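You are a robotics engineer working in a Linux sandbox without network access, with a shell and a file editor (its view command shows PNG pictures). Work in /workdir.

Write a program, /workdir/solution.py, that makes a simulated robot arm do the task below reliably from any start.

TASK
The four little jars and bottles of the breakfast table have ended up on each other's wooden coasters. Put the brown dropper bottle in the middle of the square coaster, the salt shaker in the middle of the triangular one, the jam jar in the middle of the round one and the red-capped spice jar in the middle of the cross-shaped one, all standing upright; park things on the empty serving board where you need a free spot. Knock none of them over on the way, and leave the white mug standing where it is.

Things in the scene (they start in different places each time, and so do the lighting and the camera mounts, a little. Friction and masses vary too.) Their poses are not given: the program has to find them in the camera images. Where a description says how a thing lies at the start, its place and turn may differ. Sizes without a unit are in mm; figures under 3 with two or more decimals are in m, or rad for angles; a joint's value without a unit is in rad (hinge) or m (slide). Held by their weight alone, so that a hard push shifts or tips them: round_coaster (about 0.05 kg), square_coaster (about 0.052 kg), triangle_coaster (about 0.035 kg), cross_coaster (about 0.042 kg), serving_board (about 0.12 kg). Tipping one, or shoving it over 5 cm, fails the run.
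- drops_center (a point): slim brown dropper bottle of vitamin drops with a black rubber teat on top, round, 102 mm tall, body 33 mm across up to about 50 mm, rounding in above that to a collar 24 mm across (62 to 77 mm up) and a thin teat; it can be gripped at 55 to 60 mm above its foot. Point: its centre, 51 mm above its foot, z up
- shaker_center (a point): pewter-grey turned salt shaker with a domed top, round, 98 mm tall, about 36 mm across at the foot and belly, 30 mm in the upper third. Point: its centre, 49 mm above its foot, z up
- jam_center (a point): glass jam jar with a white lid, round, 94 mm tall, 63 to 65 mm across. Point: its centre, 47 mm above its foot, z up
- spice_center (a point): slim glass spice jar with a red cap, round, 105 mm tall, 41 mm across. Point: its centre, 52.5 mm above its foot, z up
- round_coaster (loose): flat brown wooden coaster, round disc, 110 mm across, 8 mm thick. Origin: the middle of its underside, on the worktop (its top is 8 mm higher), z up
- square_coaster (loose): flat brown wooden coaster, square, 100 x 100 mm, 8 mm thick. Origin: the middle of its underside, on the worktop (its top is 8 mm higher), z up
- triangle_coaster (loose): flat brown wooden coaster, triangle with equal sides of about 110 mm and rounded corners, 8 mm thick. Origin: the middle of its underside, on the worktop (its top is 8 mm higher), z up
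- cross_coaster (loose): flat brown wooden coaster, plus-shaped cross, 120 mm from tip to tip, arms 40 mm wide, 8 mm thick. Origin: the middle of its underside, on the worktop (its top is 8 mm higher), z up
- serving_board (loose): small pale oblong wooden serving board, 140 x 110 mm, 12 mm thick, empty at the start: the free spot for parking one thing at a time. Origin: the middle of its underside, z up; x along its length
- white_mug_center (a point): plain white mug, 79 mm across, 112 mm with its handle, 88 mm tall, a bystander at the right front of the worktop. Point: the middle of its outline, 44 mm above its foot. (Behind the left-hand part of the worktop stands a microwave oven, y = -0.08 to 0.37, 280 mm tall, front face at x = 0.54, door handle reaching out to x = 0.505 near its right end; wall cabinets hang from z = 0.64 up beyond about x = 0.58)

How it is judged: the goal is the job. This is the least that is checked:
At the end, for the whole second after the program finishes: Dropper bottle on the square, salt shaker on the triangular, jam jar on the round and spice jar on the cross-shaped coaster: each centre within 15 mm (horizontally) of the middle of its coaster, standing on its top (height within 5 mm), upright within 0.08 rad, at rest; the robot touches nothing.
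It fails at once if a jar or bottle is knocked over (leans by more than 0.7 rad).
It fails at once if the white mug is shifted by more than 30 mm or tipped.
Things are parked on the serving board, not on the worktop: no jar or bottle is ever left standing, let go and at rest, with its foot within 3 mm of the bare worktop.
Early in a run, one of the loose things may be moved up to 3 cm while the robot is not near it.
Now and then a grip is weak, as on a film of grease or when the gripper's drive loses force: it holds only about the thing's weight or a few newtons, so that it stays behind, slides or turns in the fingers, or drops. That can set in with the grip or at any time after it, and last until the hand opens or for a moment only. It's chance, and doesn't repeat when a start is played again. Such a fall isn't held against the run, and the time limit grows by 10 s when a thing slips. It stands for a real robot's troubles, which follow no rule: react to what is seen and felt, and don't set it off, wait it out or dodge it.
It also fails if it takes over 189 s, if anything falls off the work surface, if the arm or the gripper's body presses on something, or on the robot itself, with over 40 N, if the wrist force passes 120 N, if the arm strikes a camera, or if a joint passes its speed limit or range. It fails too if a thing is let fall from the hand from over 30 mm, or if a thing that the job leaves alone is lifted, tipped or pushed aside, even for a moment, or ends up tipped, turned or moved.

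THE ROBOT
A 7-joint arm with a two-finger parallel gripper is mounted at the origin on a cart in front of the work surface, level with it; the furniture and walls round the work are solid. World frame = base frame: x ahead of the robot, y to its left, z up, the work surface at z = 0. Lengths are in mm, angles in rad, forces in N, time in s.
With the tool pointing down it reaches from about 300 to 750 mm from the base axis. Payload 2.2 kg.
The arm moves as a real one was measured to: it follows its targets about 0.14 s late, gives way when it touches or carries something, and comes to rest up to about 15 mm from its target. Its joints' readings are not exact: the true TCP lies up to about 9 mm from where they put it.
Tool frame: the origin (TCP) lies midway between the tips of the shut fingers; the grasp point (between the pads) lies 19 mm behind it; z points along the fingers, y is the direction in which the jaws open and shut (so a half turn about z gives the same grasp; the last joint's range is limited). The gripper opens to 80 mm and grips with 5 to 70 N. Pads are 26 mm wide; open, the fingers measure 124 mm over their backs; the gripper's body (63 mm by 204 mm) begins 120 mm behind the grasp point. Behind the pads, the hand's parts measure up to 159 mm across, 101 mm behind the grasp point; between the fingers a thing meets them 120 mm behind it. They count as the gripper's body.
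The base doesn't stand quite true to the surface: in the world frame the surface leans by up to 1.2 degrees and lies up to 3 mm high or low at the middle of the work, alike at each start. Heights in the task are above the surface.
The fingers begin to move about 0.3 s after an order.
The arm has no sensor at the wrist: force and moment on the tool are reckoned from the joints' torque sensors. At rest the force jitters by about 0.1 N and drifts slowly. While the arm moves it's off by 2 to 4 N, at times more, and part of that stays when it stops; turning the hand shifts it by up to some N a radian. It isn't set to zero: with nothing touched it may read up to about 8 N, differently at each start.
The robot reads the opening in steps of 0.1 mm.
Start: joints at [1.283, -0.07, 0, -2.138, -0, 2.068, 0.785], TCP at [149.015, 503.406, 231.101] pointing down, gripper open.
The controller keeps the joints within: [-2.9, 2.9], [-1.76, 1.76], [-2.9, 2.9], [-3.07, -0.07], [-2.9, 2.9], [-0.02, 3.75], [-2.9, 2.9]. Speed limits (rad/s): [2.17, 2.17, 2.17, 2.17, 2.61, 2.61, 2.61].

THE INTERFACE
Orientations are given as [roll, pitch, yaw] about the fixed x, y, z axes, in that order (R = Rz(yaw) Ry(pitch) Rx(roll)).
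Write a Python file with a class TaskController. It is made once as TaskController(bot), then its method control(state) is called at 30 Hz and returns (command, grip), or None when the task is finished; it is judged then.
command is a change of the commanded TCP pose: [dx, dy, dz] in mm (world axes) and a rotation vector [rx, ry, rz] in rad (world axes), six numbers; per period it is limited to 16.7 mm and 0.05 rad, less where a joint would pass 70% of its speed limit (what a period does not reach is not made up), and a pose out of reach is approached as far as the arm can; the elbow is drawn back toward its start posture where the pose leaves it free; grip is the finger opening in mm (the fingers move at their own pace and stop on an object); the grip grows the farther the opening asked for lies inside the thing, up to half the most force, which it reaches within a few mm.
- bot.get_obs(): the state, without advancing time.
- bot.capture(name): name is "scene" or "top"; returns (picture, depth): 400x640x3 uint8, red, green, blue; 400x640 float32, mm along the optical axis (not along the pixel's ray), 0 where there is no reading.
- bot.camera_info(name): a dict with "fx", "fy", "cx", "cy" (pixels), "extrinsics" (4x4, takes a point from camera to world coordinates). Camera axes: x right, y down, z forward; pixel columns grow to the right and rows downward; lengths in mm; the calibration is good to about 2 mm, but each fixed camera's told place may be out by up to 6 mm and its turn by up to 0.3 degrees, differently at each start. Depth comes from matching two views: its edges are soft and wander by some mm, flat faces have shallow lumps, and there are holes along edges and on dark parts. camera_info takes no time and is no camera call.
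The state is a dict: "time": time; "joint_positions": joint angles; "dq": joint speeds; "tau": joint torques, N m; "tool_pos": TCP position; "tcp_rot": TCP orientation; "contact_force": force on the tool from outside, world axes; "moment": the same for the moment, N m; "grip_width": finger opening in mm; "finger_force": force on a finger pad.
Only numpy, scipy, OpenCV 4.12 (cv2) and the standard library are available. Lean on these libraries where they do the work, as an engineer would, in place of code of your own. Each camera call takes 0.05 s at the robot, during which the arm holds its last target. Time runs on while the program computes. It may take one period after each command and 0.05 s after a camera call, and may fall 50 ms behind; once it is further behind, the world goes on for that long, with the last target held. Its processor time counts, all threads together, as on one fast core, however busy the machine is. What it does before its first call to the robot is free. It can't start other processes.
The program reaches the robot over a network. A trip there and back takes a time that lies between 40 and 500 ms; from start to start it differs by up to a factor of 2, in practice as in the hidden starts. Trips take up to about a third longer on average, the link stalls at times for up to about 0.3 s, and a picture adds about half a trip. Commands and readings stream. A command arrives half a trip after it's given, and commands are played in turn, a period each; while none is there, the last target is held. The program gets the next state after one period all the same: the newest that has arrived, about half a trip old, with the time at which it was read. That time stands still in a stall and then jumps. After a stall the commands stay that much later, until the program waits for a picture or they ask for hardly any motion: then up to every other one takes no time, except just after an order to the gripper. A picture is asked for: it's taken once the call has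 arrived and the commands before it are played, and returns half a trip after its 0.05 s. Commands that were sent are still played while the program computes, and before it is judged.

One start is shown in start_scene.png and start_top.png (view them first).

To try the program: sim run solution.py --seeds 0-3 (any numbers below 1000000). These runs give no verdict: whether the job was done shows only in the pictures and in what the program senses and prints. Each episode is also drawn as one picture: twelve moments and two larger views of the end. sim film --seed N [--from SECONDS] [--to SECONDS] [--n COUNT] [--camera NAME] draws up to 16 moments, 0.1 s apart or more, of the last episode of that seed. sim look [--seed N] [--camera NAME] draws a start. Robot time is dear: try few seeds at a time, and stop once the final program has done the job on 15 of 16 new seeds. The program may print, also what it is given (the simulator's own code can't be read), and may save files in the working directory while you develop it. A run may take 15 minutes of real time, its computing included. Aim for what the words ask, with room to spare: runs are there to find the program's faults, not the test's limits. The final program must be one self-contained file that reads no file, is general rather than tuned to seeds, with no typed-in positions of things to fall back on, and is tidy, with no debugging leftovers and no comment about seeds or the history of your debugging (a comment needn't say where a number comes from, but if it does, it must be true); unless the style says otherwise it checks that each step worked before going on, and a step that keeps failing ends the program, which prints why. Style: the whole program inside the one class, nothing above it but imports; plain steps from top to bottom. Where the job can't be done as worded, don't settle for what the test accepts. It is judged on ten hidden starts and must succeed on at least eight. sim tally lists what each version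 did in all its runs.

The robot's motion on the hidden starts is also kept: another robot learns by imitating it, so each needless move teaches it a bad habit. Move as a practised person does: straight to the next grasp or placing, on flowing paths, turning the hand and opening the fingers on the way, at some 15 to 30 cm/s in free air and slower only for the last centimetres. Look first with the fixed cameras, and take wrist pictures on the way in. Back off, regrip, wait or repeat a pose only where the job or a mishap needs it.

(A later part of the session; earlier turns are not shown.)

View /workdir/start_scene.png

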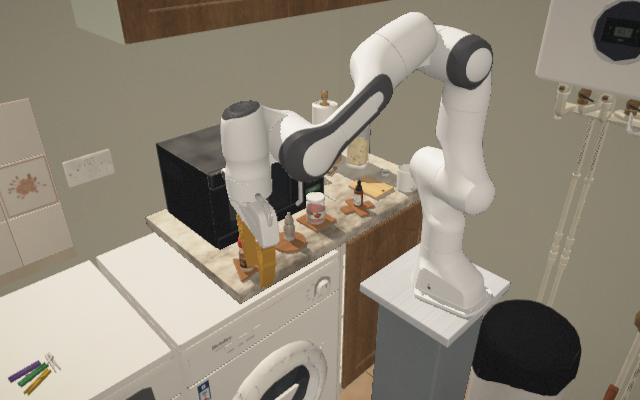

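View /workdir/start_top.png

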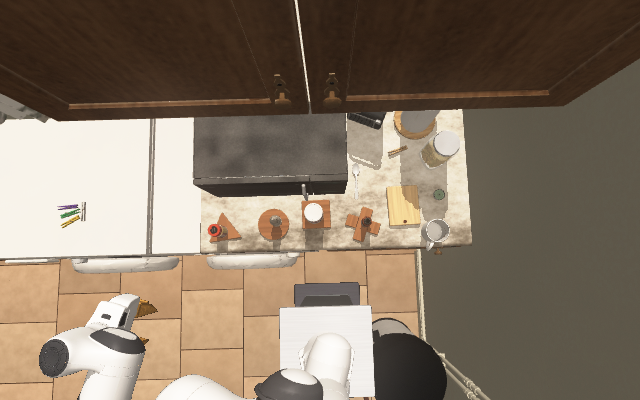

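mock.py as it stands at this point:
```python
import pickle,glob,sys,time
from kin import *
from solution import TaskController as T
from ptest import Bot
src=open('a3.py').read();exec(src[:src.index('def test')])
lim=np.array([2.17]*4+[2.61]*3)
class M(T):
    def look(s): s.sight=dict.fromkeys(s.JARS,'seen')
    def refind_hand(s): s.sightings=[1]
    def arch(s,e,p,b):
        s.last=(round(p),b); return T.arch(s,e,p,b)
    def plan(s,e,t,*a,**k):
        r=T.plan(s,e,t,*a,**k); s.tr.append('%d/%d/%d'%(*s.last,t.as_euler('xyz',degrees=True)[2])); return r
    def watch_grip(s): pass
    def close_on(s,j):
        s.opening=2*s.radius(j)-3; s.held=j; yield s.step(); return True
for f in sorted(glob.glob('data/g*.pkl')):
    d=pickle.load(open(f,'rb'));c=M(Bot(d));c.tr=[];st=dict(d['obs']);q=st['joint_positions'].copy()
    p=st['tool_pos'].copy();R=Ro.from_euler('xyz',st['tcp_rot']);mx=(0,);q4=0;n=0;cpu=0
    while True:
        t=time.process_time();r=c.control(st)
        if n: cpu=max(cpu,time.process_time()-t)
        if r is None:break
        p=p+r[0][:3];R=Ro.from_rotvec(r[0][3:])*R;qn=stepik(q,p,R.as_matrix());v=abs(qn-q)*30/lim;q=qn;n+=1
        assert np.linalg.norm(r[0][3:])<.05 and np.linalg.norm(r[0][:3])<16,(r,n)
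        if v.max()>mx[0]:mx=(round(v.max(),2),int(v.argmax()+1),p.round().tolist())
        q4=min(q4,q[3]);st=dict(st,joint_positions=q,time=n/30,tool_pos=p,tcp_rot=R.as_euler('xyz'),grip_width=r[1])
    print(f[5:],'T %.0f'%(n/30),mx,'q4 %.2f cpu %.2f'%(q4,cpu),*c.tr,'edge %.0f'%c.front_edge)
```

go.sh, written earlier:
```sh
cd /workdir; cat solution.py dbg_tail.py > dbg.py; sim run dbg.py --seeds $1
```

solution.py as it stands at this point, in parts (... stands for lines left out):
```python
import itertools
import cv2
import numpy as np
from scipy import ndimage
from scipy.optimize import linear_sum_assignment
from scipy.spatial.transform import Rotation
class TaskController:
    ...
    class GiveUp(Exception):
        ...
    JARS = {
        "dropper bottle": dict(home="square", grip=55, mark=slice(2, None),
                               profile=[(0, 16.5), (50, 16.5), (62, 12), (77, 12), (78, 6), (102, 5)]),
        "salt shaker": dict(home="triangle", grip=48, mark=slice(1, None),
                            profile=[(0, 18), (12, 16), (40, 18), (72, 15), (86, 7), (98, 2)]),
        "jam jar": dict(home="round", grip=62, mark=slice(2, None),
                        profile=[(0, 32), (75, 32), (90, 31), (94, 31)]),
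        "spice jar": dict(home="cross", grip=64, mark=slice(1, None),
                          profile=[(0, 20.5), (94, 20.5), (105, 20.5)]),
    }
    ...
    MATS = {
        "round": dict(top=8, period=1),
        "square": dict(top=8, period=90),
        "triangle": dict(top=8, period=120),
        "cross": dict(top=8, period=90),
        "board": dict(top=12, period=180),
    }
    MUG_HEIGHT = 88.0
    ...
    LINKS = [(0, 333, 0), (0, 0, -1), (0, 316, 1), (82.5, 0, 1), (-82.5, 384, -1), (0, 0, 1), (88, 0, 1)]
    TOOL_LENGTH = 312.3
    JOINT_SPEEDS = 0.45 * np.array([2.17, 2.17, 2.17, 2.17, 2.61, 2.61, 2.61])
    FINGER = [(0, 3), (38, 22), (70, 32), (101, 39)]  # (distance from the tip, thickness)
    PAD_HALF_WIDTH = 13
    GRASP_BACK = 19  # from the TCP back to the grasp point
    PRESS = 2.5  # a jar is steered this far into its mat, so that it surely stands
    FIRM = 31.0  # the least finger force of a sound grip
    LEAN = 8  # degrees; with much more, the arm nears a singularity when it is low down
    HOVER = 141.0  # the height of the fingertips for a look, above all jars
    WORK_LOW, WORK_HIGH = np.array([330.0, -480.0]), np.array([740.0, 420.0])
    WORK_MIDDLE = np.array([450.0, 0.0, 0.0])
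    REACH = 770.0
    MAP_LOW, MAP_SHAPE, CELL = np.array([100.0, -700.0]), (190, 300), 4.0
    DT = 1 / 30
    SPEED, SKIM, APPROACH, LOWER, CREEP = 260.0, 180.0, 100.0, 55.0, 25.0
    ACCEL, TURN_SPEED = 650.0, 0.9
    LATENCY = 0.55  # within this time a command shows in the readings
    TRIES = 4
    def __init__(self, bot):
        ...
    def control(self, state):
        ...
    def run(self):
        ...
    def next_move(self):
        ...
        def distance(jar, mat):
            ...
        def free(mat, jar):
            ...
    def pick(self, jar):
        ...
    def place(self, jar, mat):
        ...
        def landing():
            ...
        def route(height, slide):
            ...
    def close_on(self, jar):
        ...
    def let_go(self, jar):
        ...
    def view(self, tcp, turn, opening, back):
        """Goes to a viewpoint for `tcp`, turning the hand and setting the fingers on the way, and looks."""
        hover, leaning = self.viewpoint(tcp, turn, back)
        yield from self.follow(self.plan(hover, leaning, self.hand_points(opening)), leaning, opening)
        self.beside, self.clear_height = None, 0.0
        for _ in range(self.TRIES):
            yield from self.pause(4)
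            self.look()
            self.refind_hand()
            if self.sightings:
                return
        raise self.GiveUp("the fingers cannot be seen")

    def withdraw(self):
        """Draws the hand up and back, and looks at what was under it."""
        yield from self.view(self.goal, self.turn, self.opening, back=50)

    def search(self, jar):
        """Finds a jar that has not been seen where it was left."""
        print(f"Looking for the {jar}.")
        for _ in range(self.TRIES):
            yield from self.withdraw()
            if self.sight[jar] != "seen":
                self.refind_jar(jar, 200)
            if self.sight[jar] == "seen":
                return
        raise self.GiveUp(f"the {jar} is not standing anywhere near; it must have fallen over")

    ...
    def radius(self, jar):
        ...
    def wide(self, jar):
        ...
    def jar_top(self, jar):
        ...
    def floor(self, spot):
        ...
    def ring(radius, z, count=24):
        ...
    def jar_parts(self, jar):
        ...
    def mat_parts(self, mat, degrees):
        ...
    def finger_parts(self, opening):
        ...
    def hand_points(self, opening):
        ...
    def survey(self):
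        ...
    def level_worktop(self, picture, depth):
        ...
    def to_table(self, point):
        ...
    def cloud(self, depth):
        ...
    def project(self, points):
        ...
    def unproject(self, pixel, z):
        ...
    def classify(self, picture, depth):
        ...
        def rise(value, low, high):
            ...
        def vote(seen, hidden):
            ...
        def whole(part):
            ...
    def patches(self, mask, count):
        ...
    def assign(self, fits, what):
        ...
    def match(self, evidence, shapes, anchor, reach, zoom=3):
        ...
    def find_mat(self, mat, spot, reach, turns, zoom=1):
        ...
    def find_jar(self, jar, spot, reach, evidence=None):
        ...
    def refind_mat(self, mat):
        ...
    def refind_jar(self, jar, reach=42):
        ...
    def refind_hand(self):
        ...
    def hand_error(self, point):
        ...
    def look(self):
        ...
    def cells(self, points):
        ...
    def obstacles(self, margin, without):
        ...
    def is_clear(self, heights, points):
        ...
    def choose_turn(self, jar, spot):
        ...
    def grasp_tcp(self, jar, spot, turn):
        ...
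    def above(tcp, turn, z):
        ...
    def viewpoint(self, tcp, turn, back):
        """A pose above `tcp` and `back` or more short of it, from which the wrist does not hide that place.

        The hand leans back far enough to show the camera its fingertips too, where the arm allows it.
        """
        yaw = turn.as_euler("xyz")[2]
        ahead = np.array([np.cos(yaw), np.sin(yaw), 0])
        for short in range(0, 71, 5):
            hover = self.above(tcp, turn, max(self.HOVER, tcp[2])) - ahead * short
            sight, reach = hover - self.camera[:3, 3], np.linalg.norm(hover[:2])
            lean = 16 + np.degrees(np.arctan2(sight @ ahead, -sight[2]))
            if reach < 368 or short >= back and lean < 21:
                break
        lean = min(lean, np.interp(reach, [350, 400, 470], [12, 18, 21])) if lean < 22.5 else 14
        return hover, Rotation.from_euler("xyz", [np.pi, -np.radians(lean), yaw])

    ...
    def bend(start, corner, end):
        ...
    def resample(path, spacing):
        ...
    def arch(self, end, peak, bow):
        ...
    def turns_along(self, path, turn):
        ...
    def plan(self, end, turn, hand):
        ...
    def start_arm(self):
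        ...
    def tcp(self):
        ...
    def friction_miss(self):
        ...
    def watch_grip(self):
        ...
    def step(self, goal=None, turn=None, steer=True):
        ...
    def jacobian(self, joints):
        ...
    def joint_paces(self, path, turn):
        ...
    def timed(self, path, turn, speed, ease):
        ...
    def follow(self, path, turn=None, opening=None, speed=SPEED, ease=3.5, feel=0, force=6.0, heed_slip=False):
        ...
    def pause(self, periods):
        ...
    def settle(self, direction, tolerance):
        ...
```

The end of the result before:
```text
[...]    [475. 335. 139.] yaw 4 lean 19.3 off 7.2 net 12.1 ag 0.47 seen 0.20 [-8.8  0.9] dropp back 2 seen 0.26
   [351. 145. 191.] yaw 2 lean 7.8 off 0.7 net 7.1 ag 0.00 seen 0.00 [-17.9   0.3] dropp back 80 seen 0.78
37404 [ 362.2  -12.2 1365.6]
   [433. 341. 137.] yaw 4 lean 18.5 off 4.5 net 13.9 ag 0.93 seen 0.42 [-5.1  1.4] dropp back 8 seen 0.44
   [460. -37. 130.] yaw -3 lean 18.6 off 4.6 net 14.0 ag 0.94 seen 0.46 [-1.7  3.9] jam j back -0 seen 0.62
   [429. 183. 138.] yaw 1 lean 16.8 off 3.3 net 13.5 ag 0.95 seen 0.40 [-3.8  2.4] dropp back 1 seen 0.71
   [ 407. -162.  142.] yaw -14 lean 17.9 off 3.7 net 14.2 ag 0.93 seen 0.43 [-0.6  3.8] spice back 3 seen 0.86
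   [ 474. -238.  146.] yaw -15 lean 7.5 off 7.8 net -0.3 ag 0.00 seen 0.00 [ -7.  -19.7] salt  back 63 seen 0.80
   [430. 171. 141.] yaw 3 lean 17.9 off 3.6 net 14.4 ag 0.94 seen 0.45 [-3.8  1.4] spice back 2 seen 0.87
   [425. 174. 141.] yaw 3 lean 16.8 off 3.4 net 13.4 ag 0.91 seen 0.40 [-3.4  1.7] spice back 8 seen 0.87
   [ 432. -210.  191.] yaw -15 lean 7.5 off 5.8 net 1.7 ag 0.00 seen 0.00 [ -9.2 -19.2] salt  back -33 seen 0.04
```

```bash
cd /workdir && sed -n 1,40p a3.py; sed -e "s#data/g\*.pkl#data/gx_34910.pkl#" -e "s/^        q4=min/        if v.max()>.5 or (abs(p[0]-505)<60 and abs(p[1]+169)<30 and n%4==0): print(n,p.round(),R.as_euler('xyz',degrees=True).round(),q.round(2),v.round(2))\n        q4=min/" mock.py > m2.py; OMP_NUM_THREADS=1 python3 m2.py
```

```text
from kin import *
q0=np.array([1.283,-.07,0,-2.138,0,2.068,.785]);Lt=312.3
Rz=Ro.from_euler('z',-np.pi/4).as_matrix()
def stepik(q,p,R,g=.015):
    q=q.copy()
    for it in range(2):
        x,T,J=fk(q,Lt);J=J.copy();J[:3]/=1000
        e=np.r_[(p-x)/1000,Ro.from_matrix(R@(T[:3,:3]@Rz).T).as_rotvec()]
        Ji=J.T@np.linalg.inv(J@J.T+1e-6*np.eye(6))
        q+=Ji@e+(it==0)*g*(np.eye(7)-Ji@J)@(q0-q)
    return q
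def test(x,y,lean,yaw):
    R=Ro.from_euler('xyz',[180,-lean,yaw],degrees=True).as_matrix()
    az=np.arctan2(y,x);q=np.array([az,-.3,0,-2.6,0,2.5,.785+az-np.radians(yaw)])
    for i in range(60): q=stepik(q,np.array([x-25,y,160.]),R)
    m=0;q4=0
    for z in np.arange(160,35,-100/30):
        qn=stepik(q,np.array([x-25*(z-35)/125,y,z]),R);m=max(m,np.max(abs(qn-q)*30/np.array([2.17]*4+[2.61]*3)));q=qn;q4=min(q4,q[3])
    return '%.2f/%.2f/%+.1f'%(m,q4,q[4])
for fr in (0.33,.6,1):
  for lean in (8,12,15,18,21):
    print(fr,lean,[test(x,y,lean,np.degrees(np.arctan2(y,x))*fr+3) for x,y in((400,0),(440,30),(470,30),(420,-150),(450,190),(440,340),(540,-250),(420,-370))])
464 [ 477. -166.  161.] [179. -13. -14.] [ 0.45 -0.27 -0.8  -2.54 -0.35  2.55  0.95] [0.   0.13 0.21 0.13 0.13 0.04 0.24]
584 [ 528. -194.  196.] [179.  -7. -11.] [ 0.37 -0.03 -0.72 -2.22 -0.02  2.32  0.63] [0.11 0.32 0.08 0.29 0.25 0.04 0.23]
588 [ 514. -162.  196.] [179.  -7.  -9.] [ 0.4  -0.12 -0.69 -2.29 -0.1   2.33  0.71] [0.06 0.29 0.12 0.26 0.21 0.02 0.21]
684 [ 481. -139.  158.] [180. -19.  18.] [ 0.57 -0.36 -0.96 -2.6  -0.19  2.64  0.24] [0.17 0.04 0.34 0.09 0.13 0.05 0.37]
688 [ 486. -157.  155.] [180. -19.  19.] [ 0.62 -0.34 -1.04 -2.58 -0.15  2.65  0.15] [0.16 0.07 0.25 0.08 0.12 0.02 0.22]
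692 [ 489. -168.  152.] [179. -20.  19.] [ 0.66 -0.32 -1.1  -2.56 -0.11  2.66  0.09] [0.15 0.08 0.2  0.07 0.11 0.02 0.15]
696 [ 492. -175.  148.] [179. -20.  19.] [ 0.7  -0.3  -1.15 -2.55 -0.08  2.67  0.05] [0.08 0.04 0.1  0.01 0.06 0.03 0.07]
700 [ 492. -177.  145.] [179. -20.  19.] [ 0.71 -0.29 -1.16 -2.55 -0.07  2.68  0.03] [0.01 0.01 0.02 0.   0.02 0.01 0.02]
704 [ 491. -177.  144.] [179. -20.  19.] [ 0.71 -0.29 -1.16 -2.55 -0.06  2.68  0.03] [0.   0.   0.   0.   0.01 0.   0.  ]
708 [ 491. -176.  144.] [179. -20.  19.] [ 0.71 -0.29 -1.16 -2.55 -0.06  2.68  0.04] [0.07 0.03 0.1  0.05 0.04 0.02 0.06]
712 [ 496. -174.  143.] [179. -20.  19.] [ 0.74 -0.27 -1.18 -2.54 -0.04  2.68  0.02] [0.21 0.12 0.14 0.07 0.13 0.02 0.06]
716 [ 506. -171.  136.] [179. -19.  19.] [ 0.83 -0.21 -1.25 -2.51  0.03  2.69 -0.01] [0.37 0.23 0.28 0.1  0.24 0.   0.12]
720 [ 510. -169.  127.] [179. -18.  19.] [ 0.94 -0.15 -1.33 -2.49  0.12  2.68 -0.06] [0.33 0.2  0.27 0.06 0.23 0.01 0.14]
724 [ 511. -169.  121.] [179. -17.  19.] [ 1.02 -0.1  -1.4  -2.48  0.19  2.68 -0.1 ] [0.29 0.17 0.26 0.04 0.21 0.03 0.14]
728 [ 511. -169.  117.] [179. -16.  19.] [ 1.14 -0.04 -1.51 -2.47  0.28  2.66 -0.16] [0.53 0.22 0.5  0.04 0.31 0.05 0.21]
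729 [ 511. -169.  116.] [179. -16.  19.] [ 1.21 -0.03 -1.57 -2.46  0.3   2.66 -0.18] [0.96 0.17 0.93 0.04 0.24 0.04 0.16]
730 [ 511. -169.  115.] [179. -16.  19.] [ 1.25 -0.05 -1.62 -2.46  0.27  2.66 -0.15] [0.65 0.19 0.67 0.   0.36 0.04 0.27]
732 [ 511. -169.  113.] [179. -15.  19.] [ 1.28 -0.07 -1.66 -2.46  0.21  2.67 -0.11] [0.19 0.17 0.21 0.   0.32 0.03 0.24]
736 [ 512. -169.  111.] [179. -15.  19.] [ 1.32 -0.11 -1.7  -2.46  0.12  2.67 -0.04] [0.1  0.11 0.12 0.01 0.22 0.01 0.17]
740 [ 512. -169.  109.] [179. -15.  19.] [ 1.35 -0.14 -1.73 -2.46  0.05  2.67  0.01] [0.09 0.09 0.1  0.01 0.19 0.   0.14]
744 [ 512. -169.  106.] [179. -14.  19.] [ 1.37 -0.17 -1.75 -2.45 -0.01  2.67  0.06] [0.08 0.08 0.09 0.02 0.17 0.01 0.13]
748 [ 512. -169.  104.] [179. -14.  19.] [ 1.39 -0.19 -1.78 -2.45 -0.07  2.67  0.1 ] [0.07 0.08 0.08 0.02 0.16 0.01 0.12]
752 [ 512. -169.  101.] [179. -13.  19.] [ 1.41 -0.21 -1.8  -2.44 -0.12  2.66  0.14] [0.06 0.07 0.07 0.02 0.14 0.02 0.11]
756 [ 513. -168.   99.] [179. -13.  19.] [ 1.43 -0.23 -1.82 -2.43 -0.17  2.66  0.18] [0.06 0.07 0.06 0.02 0.14 0.02 0.1 ]
760 [ 513. -168.   97.] [179. -12.  19.] [ 1.44 -0.25 -1.83 -2.43 -0.21  2.65  0.21] [0.05 0.07 0.06 0.02 0.13 0.02 0.1 ]
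764 [ 513. -168.   94.] [179. -12.  19.] [ 1.46 -0.27 -1.85 -2.42 -0.25  2.64  0.24] [0.05 0.06 0.05 0.03 0.12 0.02 0.09]
768 [ 513. -168.   92.] [179. -12.  19.] [ 1.47 -0.28 -1.86 -2.41 -0.29  2.63  0.28] [0.05 0.06 0.04 0.03 0.11 0.02 0.09]
772 [ 514. -168.   89.] [179. -11.  19.] [ 1.49 -0.3  -1.88 -2.4  -0.33  2.62  0.31] [0.09 0.07 0.08 0.04 0.13 0.03 0.1 ]
776 [ 515. -168.   82.] [180. -10.  19.] [ 1.55 -0.33 -1.93 -2.38 -0.39  2.6   0.36] [0.27 0.12 0.24 0.09 0.21 0.07 0.18]
780 [ 516. -168.   70.] [180.  -8.  19.] [ 1.63 -0.37 -2.   -2.35 -0.47  2.58  0.42] [0.21 0.14 0.19 0.09 0.21 0.06 0.17]
784 [ 517. -167.   60.] [180.  -7.  19.] [ 1.67 -0.41 -2.04 -2.33 -0.54  2.57  0.47] [0.1  0.12 0.1  0.05 0.17 0.03 0.13]
788 [ 518. -167.   53.] [180.  -7.  19.] [ 1.68 -0.44 -2.06 -2.32 -0.59  2.56  0.51] [0.04 0.1  0.04 0.03 0.13 0.01 0.09]
792 [ 519. -167.   48.] [180.  -7.  19.] [ 1.68 -0.47 -2.06 -2.32 -0.63  2.55  0.54] [0.02 0.07 0.01 0.02 0.1  0.01 0.06]
796 [ 519. -167.   47.] [180.  -7.  19.] [ 1.68 -0.48 -2.05 -2.31 -0.65  2.55  0.55] [0.04 0.05 0.04 0.01 0.07 0.02 0.05]
800 [ 517. -166.   50.] [180.  -7.  19.] [ 1.65 -0.49 -2.02 -2.32 -0.67  2.54  0.56] [0.17 0.03 0.17 0.05 0.01 0.03 0.  ]
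804 [ 512. -164.   64.] [180.  -7.  19.] [ 1.57 -0.47 -1.94 -2.34 -0.64  2.52  0.55] [0.22 0.05 0.26 0.   0.08 0.09 0.04]
808 [ 516. -170.   76.] [179.  -7.  18.] [ 1.54 -0.47 -1.9  -2.32 -0.62  2.48  0.55] [0.02 0.04 0.02 0.12 0.01 0.09 0.02]
812 [ 526. -187.   82.] [179.  -7.  15.] [ 1.56 -0.49 -1.93 -2.27 -0.63  2.45  0.58] [0.14 0.08 0.16 0.21 0.03 0.08 0.16]
892 [ 520. -180.  175.] [179. -10. -12.] [ 1.17 -0.48 -1.44 -2.29 -0.66  2.29  1.12] [0.35 0.06 0.41 0.28 0.03 0.11 0.05]
896 [ 509. -153.  175.] [179. -10. -11.] [ 1.07 -0.48 -1.32 -2.37 -0.65  2.33  1.14] [0.34 0.01 0.43 0.28 0.01 0.09 0.07]
1056 [ 506. -147.  148.] [179.  -7.   9.] [ 0.64 -0.08 -0.94 -2.37 -0.03  2.44  0.35] [0.05 0.35 0.14 0.03 0.36 0.21 0.35]
1060 [ 507. -155.  122.] [179.  -7.   9.] [ 0.64  0.02 -0.95 -2.38  0.1   2.51  0.24] [0.04 0.29 0.02 0.03 0.35 0.15 0.3 ]
1064 [ 507. -158.  103.] [179.  -7.   9.] [ 0.61  0.09 -0.93 -2.39  0.21  2.55  0.15] [0.1  0.21 0.11 0.02 0.27 0.1  0.21]
1068 [ 507. -159.   88.] [179.  -7.   9.] [ 0.58  0.14 -0.89 -2.39  0.28  2.58  0.09] [0.11 0.14 0.13 0.01 0.18 0.07 0.14]
1072 [ 507. -160.   77.] [179.  -7.   9.] [ 0.55  0.17 -0.85 -2.39  0.33  2.6   0.06] [0.1  0.1  0.12 0.   0.12 0.05 0.09]
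1076 [ 507. -159.   68.] [179.  -7.   9.] [ 0.52  0.19 -0.82 -2.4   0.36  2.61  0.03] [0.08 0.05 0.1  0.02 0.07 0.05 0.06]
1080 [ 506. -159.   62.] [179.  -7.   9.] [ 0.5   0.2  -0.8  -2.4   0.38  2.63  0.02] [0.07 0.04 0.08 0.01 0.05 0.04 0.04]
1084 [ 505. -159.   57.] [179.  -7.   9.] [ 0.48  0.21 -0.78 -2.4   0.4   2.64  0.01] [0.06 0.02 0.07 0.01 0.03 0.02 0.02]
1088 [ 505. -159.   55.] [179.  -7.   9.] [ 0.47  0.21 -0.76 -2.4   0.4   2.64  0.  ] [0.04 0.   0.05 0.01 0.   0.01 0.  ]
1092 [ 504. -159.   55.] [179.  -7.   9.] [ 0.46  0.21 -0.75 -2.41  0.39  2.64  0.01] [0.02 0.04 0.01 0.02 0.05 0.   0.03]
1096 [ 499. -157.   64.] [179.  -7.   9.] [ 0.47  0.16 -0.77 -2.43  0.33  2.64  0.05] [0.09 0.23 0.12 0.1  0.27 0.04 0.19]
1100 [ 497. -156.   82.] [179.  -7.   9.] [ 0.49  0.1  -0.8  -2.43  0.23  2.61  0.13] [0.06 0.23 0.1  0.02 0.3  0.13 0.22]
1104 [ 498. -156.  109.] [179.  -7.   9.] [ 0.51  0.02 -0.82 -2.42  0.11  2.55  0.21] [0.02 0.28 0.04 0.06 0.34 0.19 0.25]
1108 [ 498. -156.  135.] [179.  -8.   9.] [ 0.5  -0.06 -0.82 -2.41  0.01  2.49  0.29] [0.04 0.3  0.01 0.04 0.24 0.07 0.16]
1112 [ 491. -157.  152.] [179. -10.   9.] [ 0.47 -0.16 -0.82 -2.46 -0.07  2.51  0.33] [0.13 0.39 0.04 0.24 0.25 0.1  0.12]
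1116 [ 475. -159.  160.] [179. -14.  10.] [ 0.42 -0.28 -0.8  -2.55 -0.16  2.57  0.36] [0.21 0.39 0.04 0.36 0.22 0.2  0.05]
1120 [ 458. -163.  160.] [179. -17.  10.] [ 0.36 -0.37 -0.8  -2.65 -0.21  2.63  0.36] [0.16 0.23 0.01 0.25 0.12 0.15 0.02]
1124 [ 450. -165.  156.] [179. -19.  10.] [ 0.34 -0.4  -0.81 -2.69 -0.23  2.67  0.35] [0.03 0.04 0.05 0.1  0.03 0.09 0.04]
1128 [ 448. -168.  150.] [179. -19.  10.] [ 0.35 -0.39 -0.83 -2.7  -0.23  2.7   0.33] [0.07 0.07 0.09 0.02 0.04 0.08 0.05]
1132 [ 447. -168.  146.] [179. -19.  10.] [ 0.35 -0.39 -0.84 -2.71 -0.23  2.71  0.32] [0.   0.   0.01 0.02 0.01 0.02 0.  ]
1136 [ 446. -168.  145.] [179. -19.  10.] [ 0.35 -0.39 -0.84 -2.71 -0.23  2.72  0.32] [0.   0.01 0.   0.01 0.01 0.   0.  ]
1140 [ 446. -168.  145.] [179. -19.  10.] [ 0.35 -0.39 -0.84 -2.71 -0.23  2.72  0.32] [0. 0. 0. 0. 0. 0. 0.]
All four stand on their coasters.
gx_34910.pkl T 38 (np.float64(0.96), 1, [511.0, -169.0, 116.0]) q4 -2.87 cpu 0.04 153/0/3 90/0/1 153/0/0 190/0/3 153/20/-15 189/20/0 153/0/19 77/0/-15 168/20/1 192/0/9 153/0/9 edge 352
```

```bash
cd /workdir && cat > edl.py <<'E'
s=open('solution.py').read()
def rep(a,b):
    global s
    assert s.count(a)==1,(s.count(a),a)
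    s=s.replace(a,b)
def between(a,b,new):
    global s
    i=s.index(a);j=s.index(b,i);s=s[:i]+new+s[j:]
def save(): open('solution.py','w').write(s)
E
cat > ed.py <<'E'
exec(open('edl.py').read())
between('''        for short in range(0, 71, 5):''','''        return hover, Rotation''','''        far_right = tcp[1] < 0 and np.linalg.norm(tcp[:2]) > 515  # a full lean would near a singularity there
        for short in range(0, 71, 5):
            hover = self.above(tcp, turn, max(self.HOVER, tcp[2])) - ahead * short
            sight, reach = hover - self.camera[:3, 3], np.linalg.norm(hover[:2])
            lean = 16 + np.degrees(np.arctan2(sight @ ahead, -sight[2]))
            if reach < 368 or short >= back and lean < 21 and not far_right:
                break
        lean = 14 if far_right or lean > 22.5 else min(lean, np.interp(reach, [350, 400, 470], [12, 18, 21]))
''')
between('''        for _ in range(self.TRIES):
            yield from self.pause(4)''','''
    def withdraw''','''        yield from self.pause(4)
        self.look()
        self.refind_hand()
''')
save()
E
python3 ed.py; OMP_NUM_THREADS=1 python3 mock.py | grep -v ^All | cut -c1-90; bash go.sh 20
```

```text
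g0_37460.pkl T 44 (np.float64(0.66), 5, [415.0, -215.0, 56.0]) q4 -2.96 cpu 0.04 153/0/-2 
g1_35942.pkl T 37 (np.float64(0.53), 5, [444.0, -139.0, 59.0]) q4 -2.90 cpu 0.03 153/0/2 8
g2_37277.pkl T 36 (np.float64(0.53), 2, [517.0, -212.0, 170.0]) q4 -2.95 cpu 0.05 153/0/3 
g3_37305.pkl T 48 (np.float64(0.58), 2, [549.0, -195.0, 185.0]) q4 -2.93 cpu 0.13 153/0/2 
g4_37491.pkl T 47 (np.float64(0.55), 2, [511.0, -197.0, 175.0]) q4 -2.93 cpu 0.06 153/0/3 
g5_34973.pkl T 44 (np.float64(0.54), 2, [545.0, -267.0, 189.0]) q4 -2.84 cpu 0.09 153/0/2 
gx_34419.pkl T 38 (np.float64(0.47), 5, [463.0, -118.0, 60.0]) q4 -2.87 cpu 0.06 153/0/3 1
gx_34721.pkl T 43 (np.float64(0.61), 2, [552.0, -149.0, 223.0]) q4 -2.88 cpu 0.12 153/0/3 
gx_34729.pkl T 37 (np.float64(0.48), 5, [453.0, -115.0, 60.0]) q4 -2.93 cpu 0.04 153/0/3 1
gx_34849.pkl T 42 (np.float64(0.63), 5, [414.0, -210.0, 54.0]) q4 -2.90 cpu 0.04 153/0/3 9
gx_34910.pkl T 37 (np.float64(0.46), 7, [450.0, -97.0, 160.0]) q4 -2.87 cpu 0.04 153/0/3 9
gx_35027.pkl T 45 (np.float64(0.53), 2, [521.0, -171.0, 187.0]) q4 -2.87 cpu 0.05 153/0/2 
gx_35285.pkl T 42 (np.float64(0.52), 2, [526.0, -218.0, 179.0]) q4 -2.91 cpu 0.05 153/0/3 
gx_35436.pkl T 47 (np.float64(0.55), 5, [425.0, -211.0, 60.0]) q4 -2.89 cpu 0.05 153/0/3 1
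gx_35475.pkl T 36 (np.float64(0.6), 2, [522.0, -214.0, 182.0]) q4 -2.92 cpu 0.05 153/0/0 8
gx_35752.pkl T 48 (np.float64(0.67), 5, [428.0, -189.0, 54.0]) q4 -2.91 cpu 0.07 153/0/0 1
gx_36239.pkl T 42 (np.float64(0.45), 2, [526.0, -216.0, 187.0]) q4 -2.94 cpu 0.05 153/0/3 
gx_36998.pkl T 36 (np.float64(0.44), 2, [524.0, -221.0, 160.0]) q4 -2.87 cpu 0.05 153/0/3 
gx_37322.pkl T 41 (np.float64(0.58), 2, [558.0, -223.0, 259.0]) q4 -2.89 cpu 0.08 153/0/0 
gx_37404.pkl T 42 (np.float64(0.46), 5, [405.0, -160.0, 53.0]) q4 -2.89 cpu 0.03 153/0/3 8
seed 20: ran (78.88 s, 0.42 s of it while the program computed)
  peaks (forces smoothed over 0.04 s; joint_speed as a share of its limit): {'wrist_N': 9.03, 'joint_speed': 0.46}
  printed:
    tag 37972
    0.0 MOVE salt shaker [453. 345.] board [ 443. -344.  140.]
    3.2   look {} 
    3.2   hand (-8-6.4j) at [413. 337. 141.] miss [-1.1  1.3  0.8]
    5.8   closed True 31.3 35.0 err [ 0.2 -1.7  6.3]
    10.6   look {} {'salt shaker': 'hidden'}
    10.9   opened err [ 0.4  1.3 -0.6]
    10.9 MOVE jam jar [426.  49.] round [459. 338.   0.]
    14.1   look {'dropper bottle': [-0.6, -2.7], 'salt shaker': [6.5, 9.4]} 
    14.1   hand (-5.8-3.6j) at [398.  51. 141.] miss [ 3.  -6.6  4.2]
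    16.3   closed True 60.6 35.0 err [-3.2  4.1 11.2]
    20.8   look {} {'jam jar': 'hidden'}
    21.1   opened err [5.3 0.7 3.9]
    21.1 MOVE salt shaker [ 450. -333.] triangle [424.  48. 110.]
    25.2   look {'jam jar': [5.5, 0.6]} 
    25.2   hand None at [ 370. -316.  141.] miss [ 2.1  4.3 -0. ]
    28.1   closed True 31.2 35.0 err [-2.8 -0.9  6.6]
    The grip on the salt shaker is slipping.
    29.4   look {} {'salt shaker': 'hidden'}
    29.7   opened err [ 1.4 -0.2  2.3]
    29.7 MOVE salt shaker [ 450. -333.] triangle [424.  47. 110.]
    31.7   look {'salt shaker': [2.3, 4.9], 'spice jar': [1.8, -1.9]} 
    31.7   hand None at [ 370. -317.  141.] miss [ 6.2 -1.7 -2.7]
    34.7   closed True 28.8 35.0 err [-3.   1.   7.8]
    The grip on the salt shaker is slipping.
    38.5   look {'spice jar': [-1.6, 2.2]} {'salt shaker': 'hidden'}
    38.8   opened err [ 1.5 -1.7  4. ]
    38.8 MOVE salt shaker [ 452. -328.] triangle [424.  47. 110.]
    40.9   look {'dropper bottle': [1.8, -2.6], 'salt shaker': [2.6, 1.4]} 
    40.9   hand None at [ 372. -340.  141.] miss [ 4.9 -1.5 -3.3]
    44.0   closed True 26.7 33.5 err [-4.3  0.3 14.1]
    48.0   look {'dropper bottle': [-1.5, 1.3]} {'salt shaker': 'hidden'}
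    48.3   opened err [ 2.1 -0.5  3.9]
    48.3 MOVE dropper bottle [451. 167.] board [ 443. -345.  140.]
    50.4   look {} 
    50.4   hand (-7.1-4.9j) at [420. 166. 141.] miss [ 2.  -2.6  1.6]
    52.9   closed True 28.1 35.0 err [-2.1  1.2  7.2]
    57.1   look {} {'dropper bottle': 'hidden'}
    57.4   opened err [-0.1  1.6  0.4]
    57.4 MOVE spice jar [ 427. -117.] cross [450. 170.  14.]
    60.0   look {} {'dropper bottle': 'hidden'}
    60.0   hand (-4.6-1.3j) at [ 398. -111.  141.] miss [ 2.9 -7.3 -1.4]
    62.3   closed True 37.2 35.0 err [-1.3  7.4  9.1]
    65.8   look {} {'dropper bottle': 'hidden', 'spice jar': 'hidden'}
    66.0   opened err [3.4 0.9 4.2]
    66.0 MOVE dropper bottle [ 444. -345.] square [ 425. -120.   24.]
    69.5   look {'spice jar': [2.9, -0.4]} {'dropper bottle': 'hidden'}
    69.5   hand None at [ 365. -327.  141.] miss [ 1.7  3.9 -0.1]
    72.4   closed True 28.0 35.0 err [-2.8 -0.6  6.8]
    75.2   look {} {'dropper bottle': 'hidden'}
    75.5   opened err [ 0.6 -0.9  3.1]
    77.3   look {'dropper bottle': [0.6, 2.2], 'board': [1.7, -1.8, 0.0]} 
    77.3   hand (-4.6-1.1j) at [ 366. -110.  141.] miss [ 2.8 -3.2 -1.7]
    All four stand on their coasters.
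    77.3 END {'dropper bottle': [0.6, 2.2], 'salt shaker': [-1.5, -1.3], 'jam jar': [6.0, 1.0], 'spice jar': [2.5, 0.4]}
seed 20 drawn, picture: /workdir/pics/film_38_20.png
1 run
```

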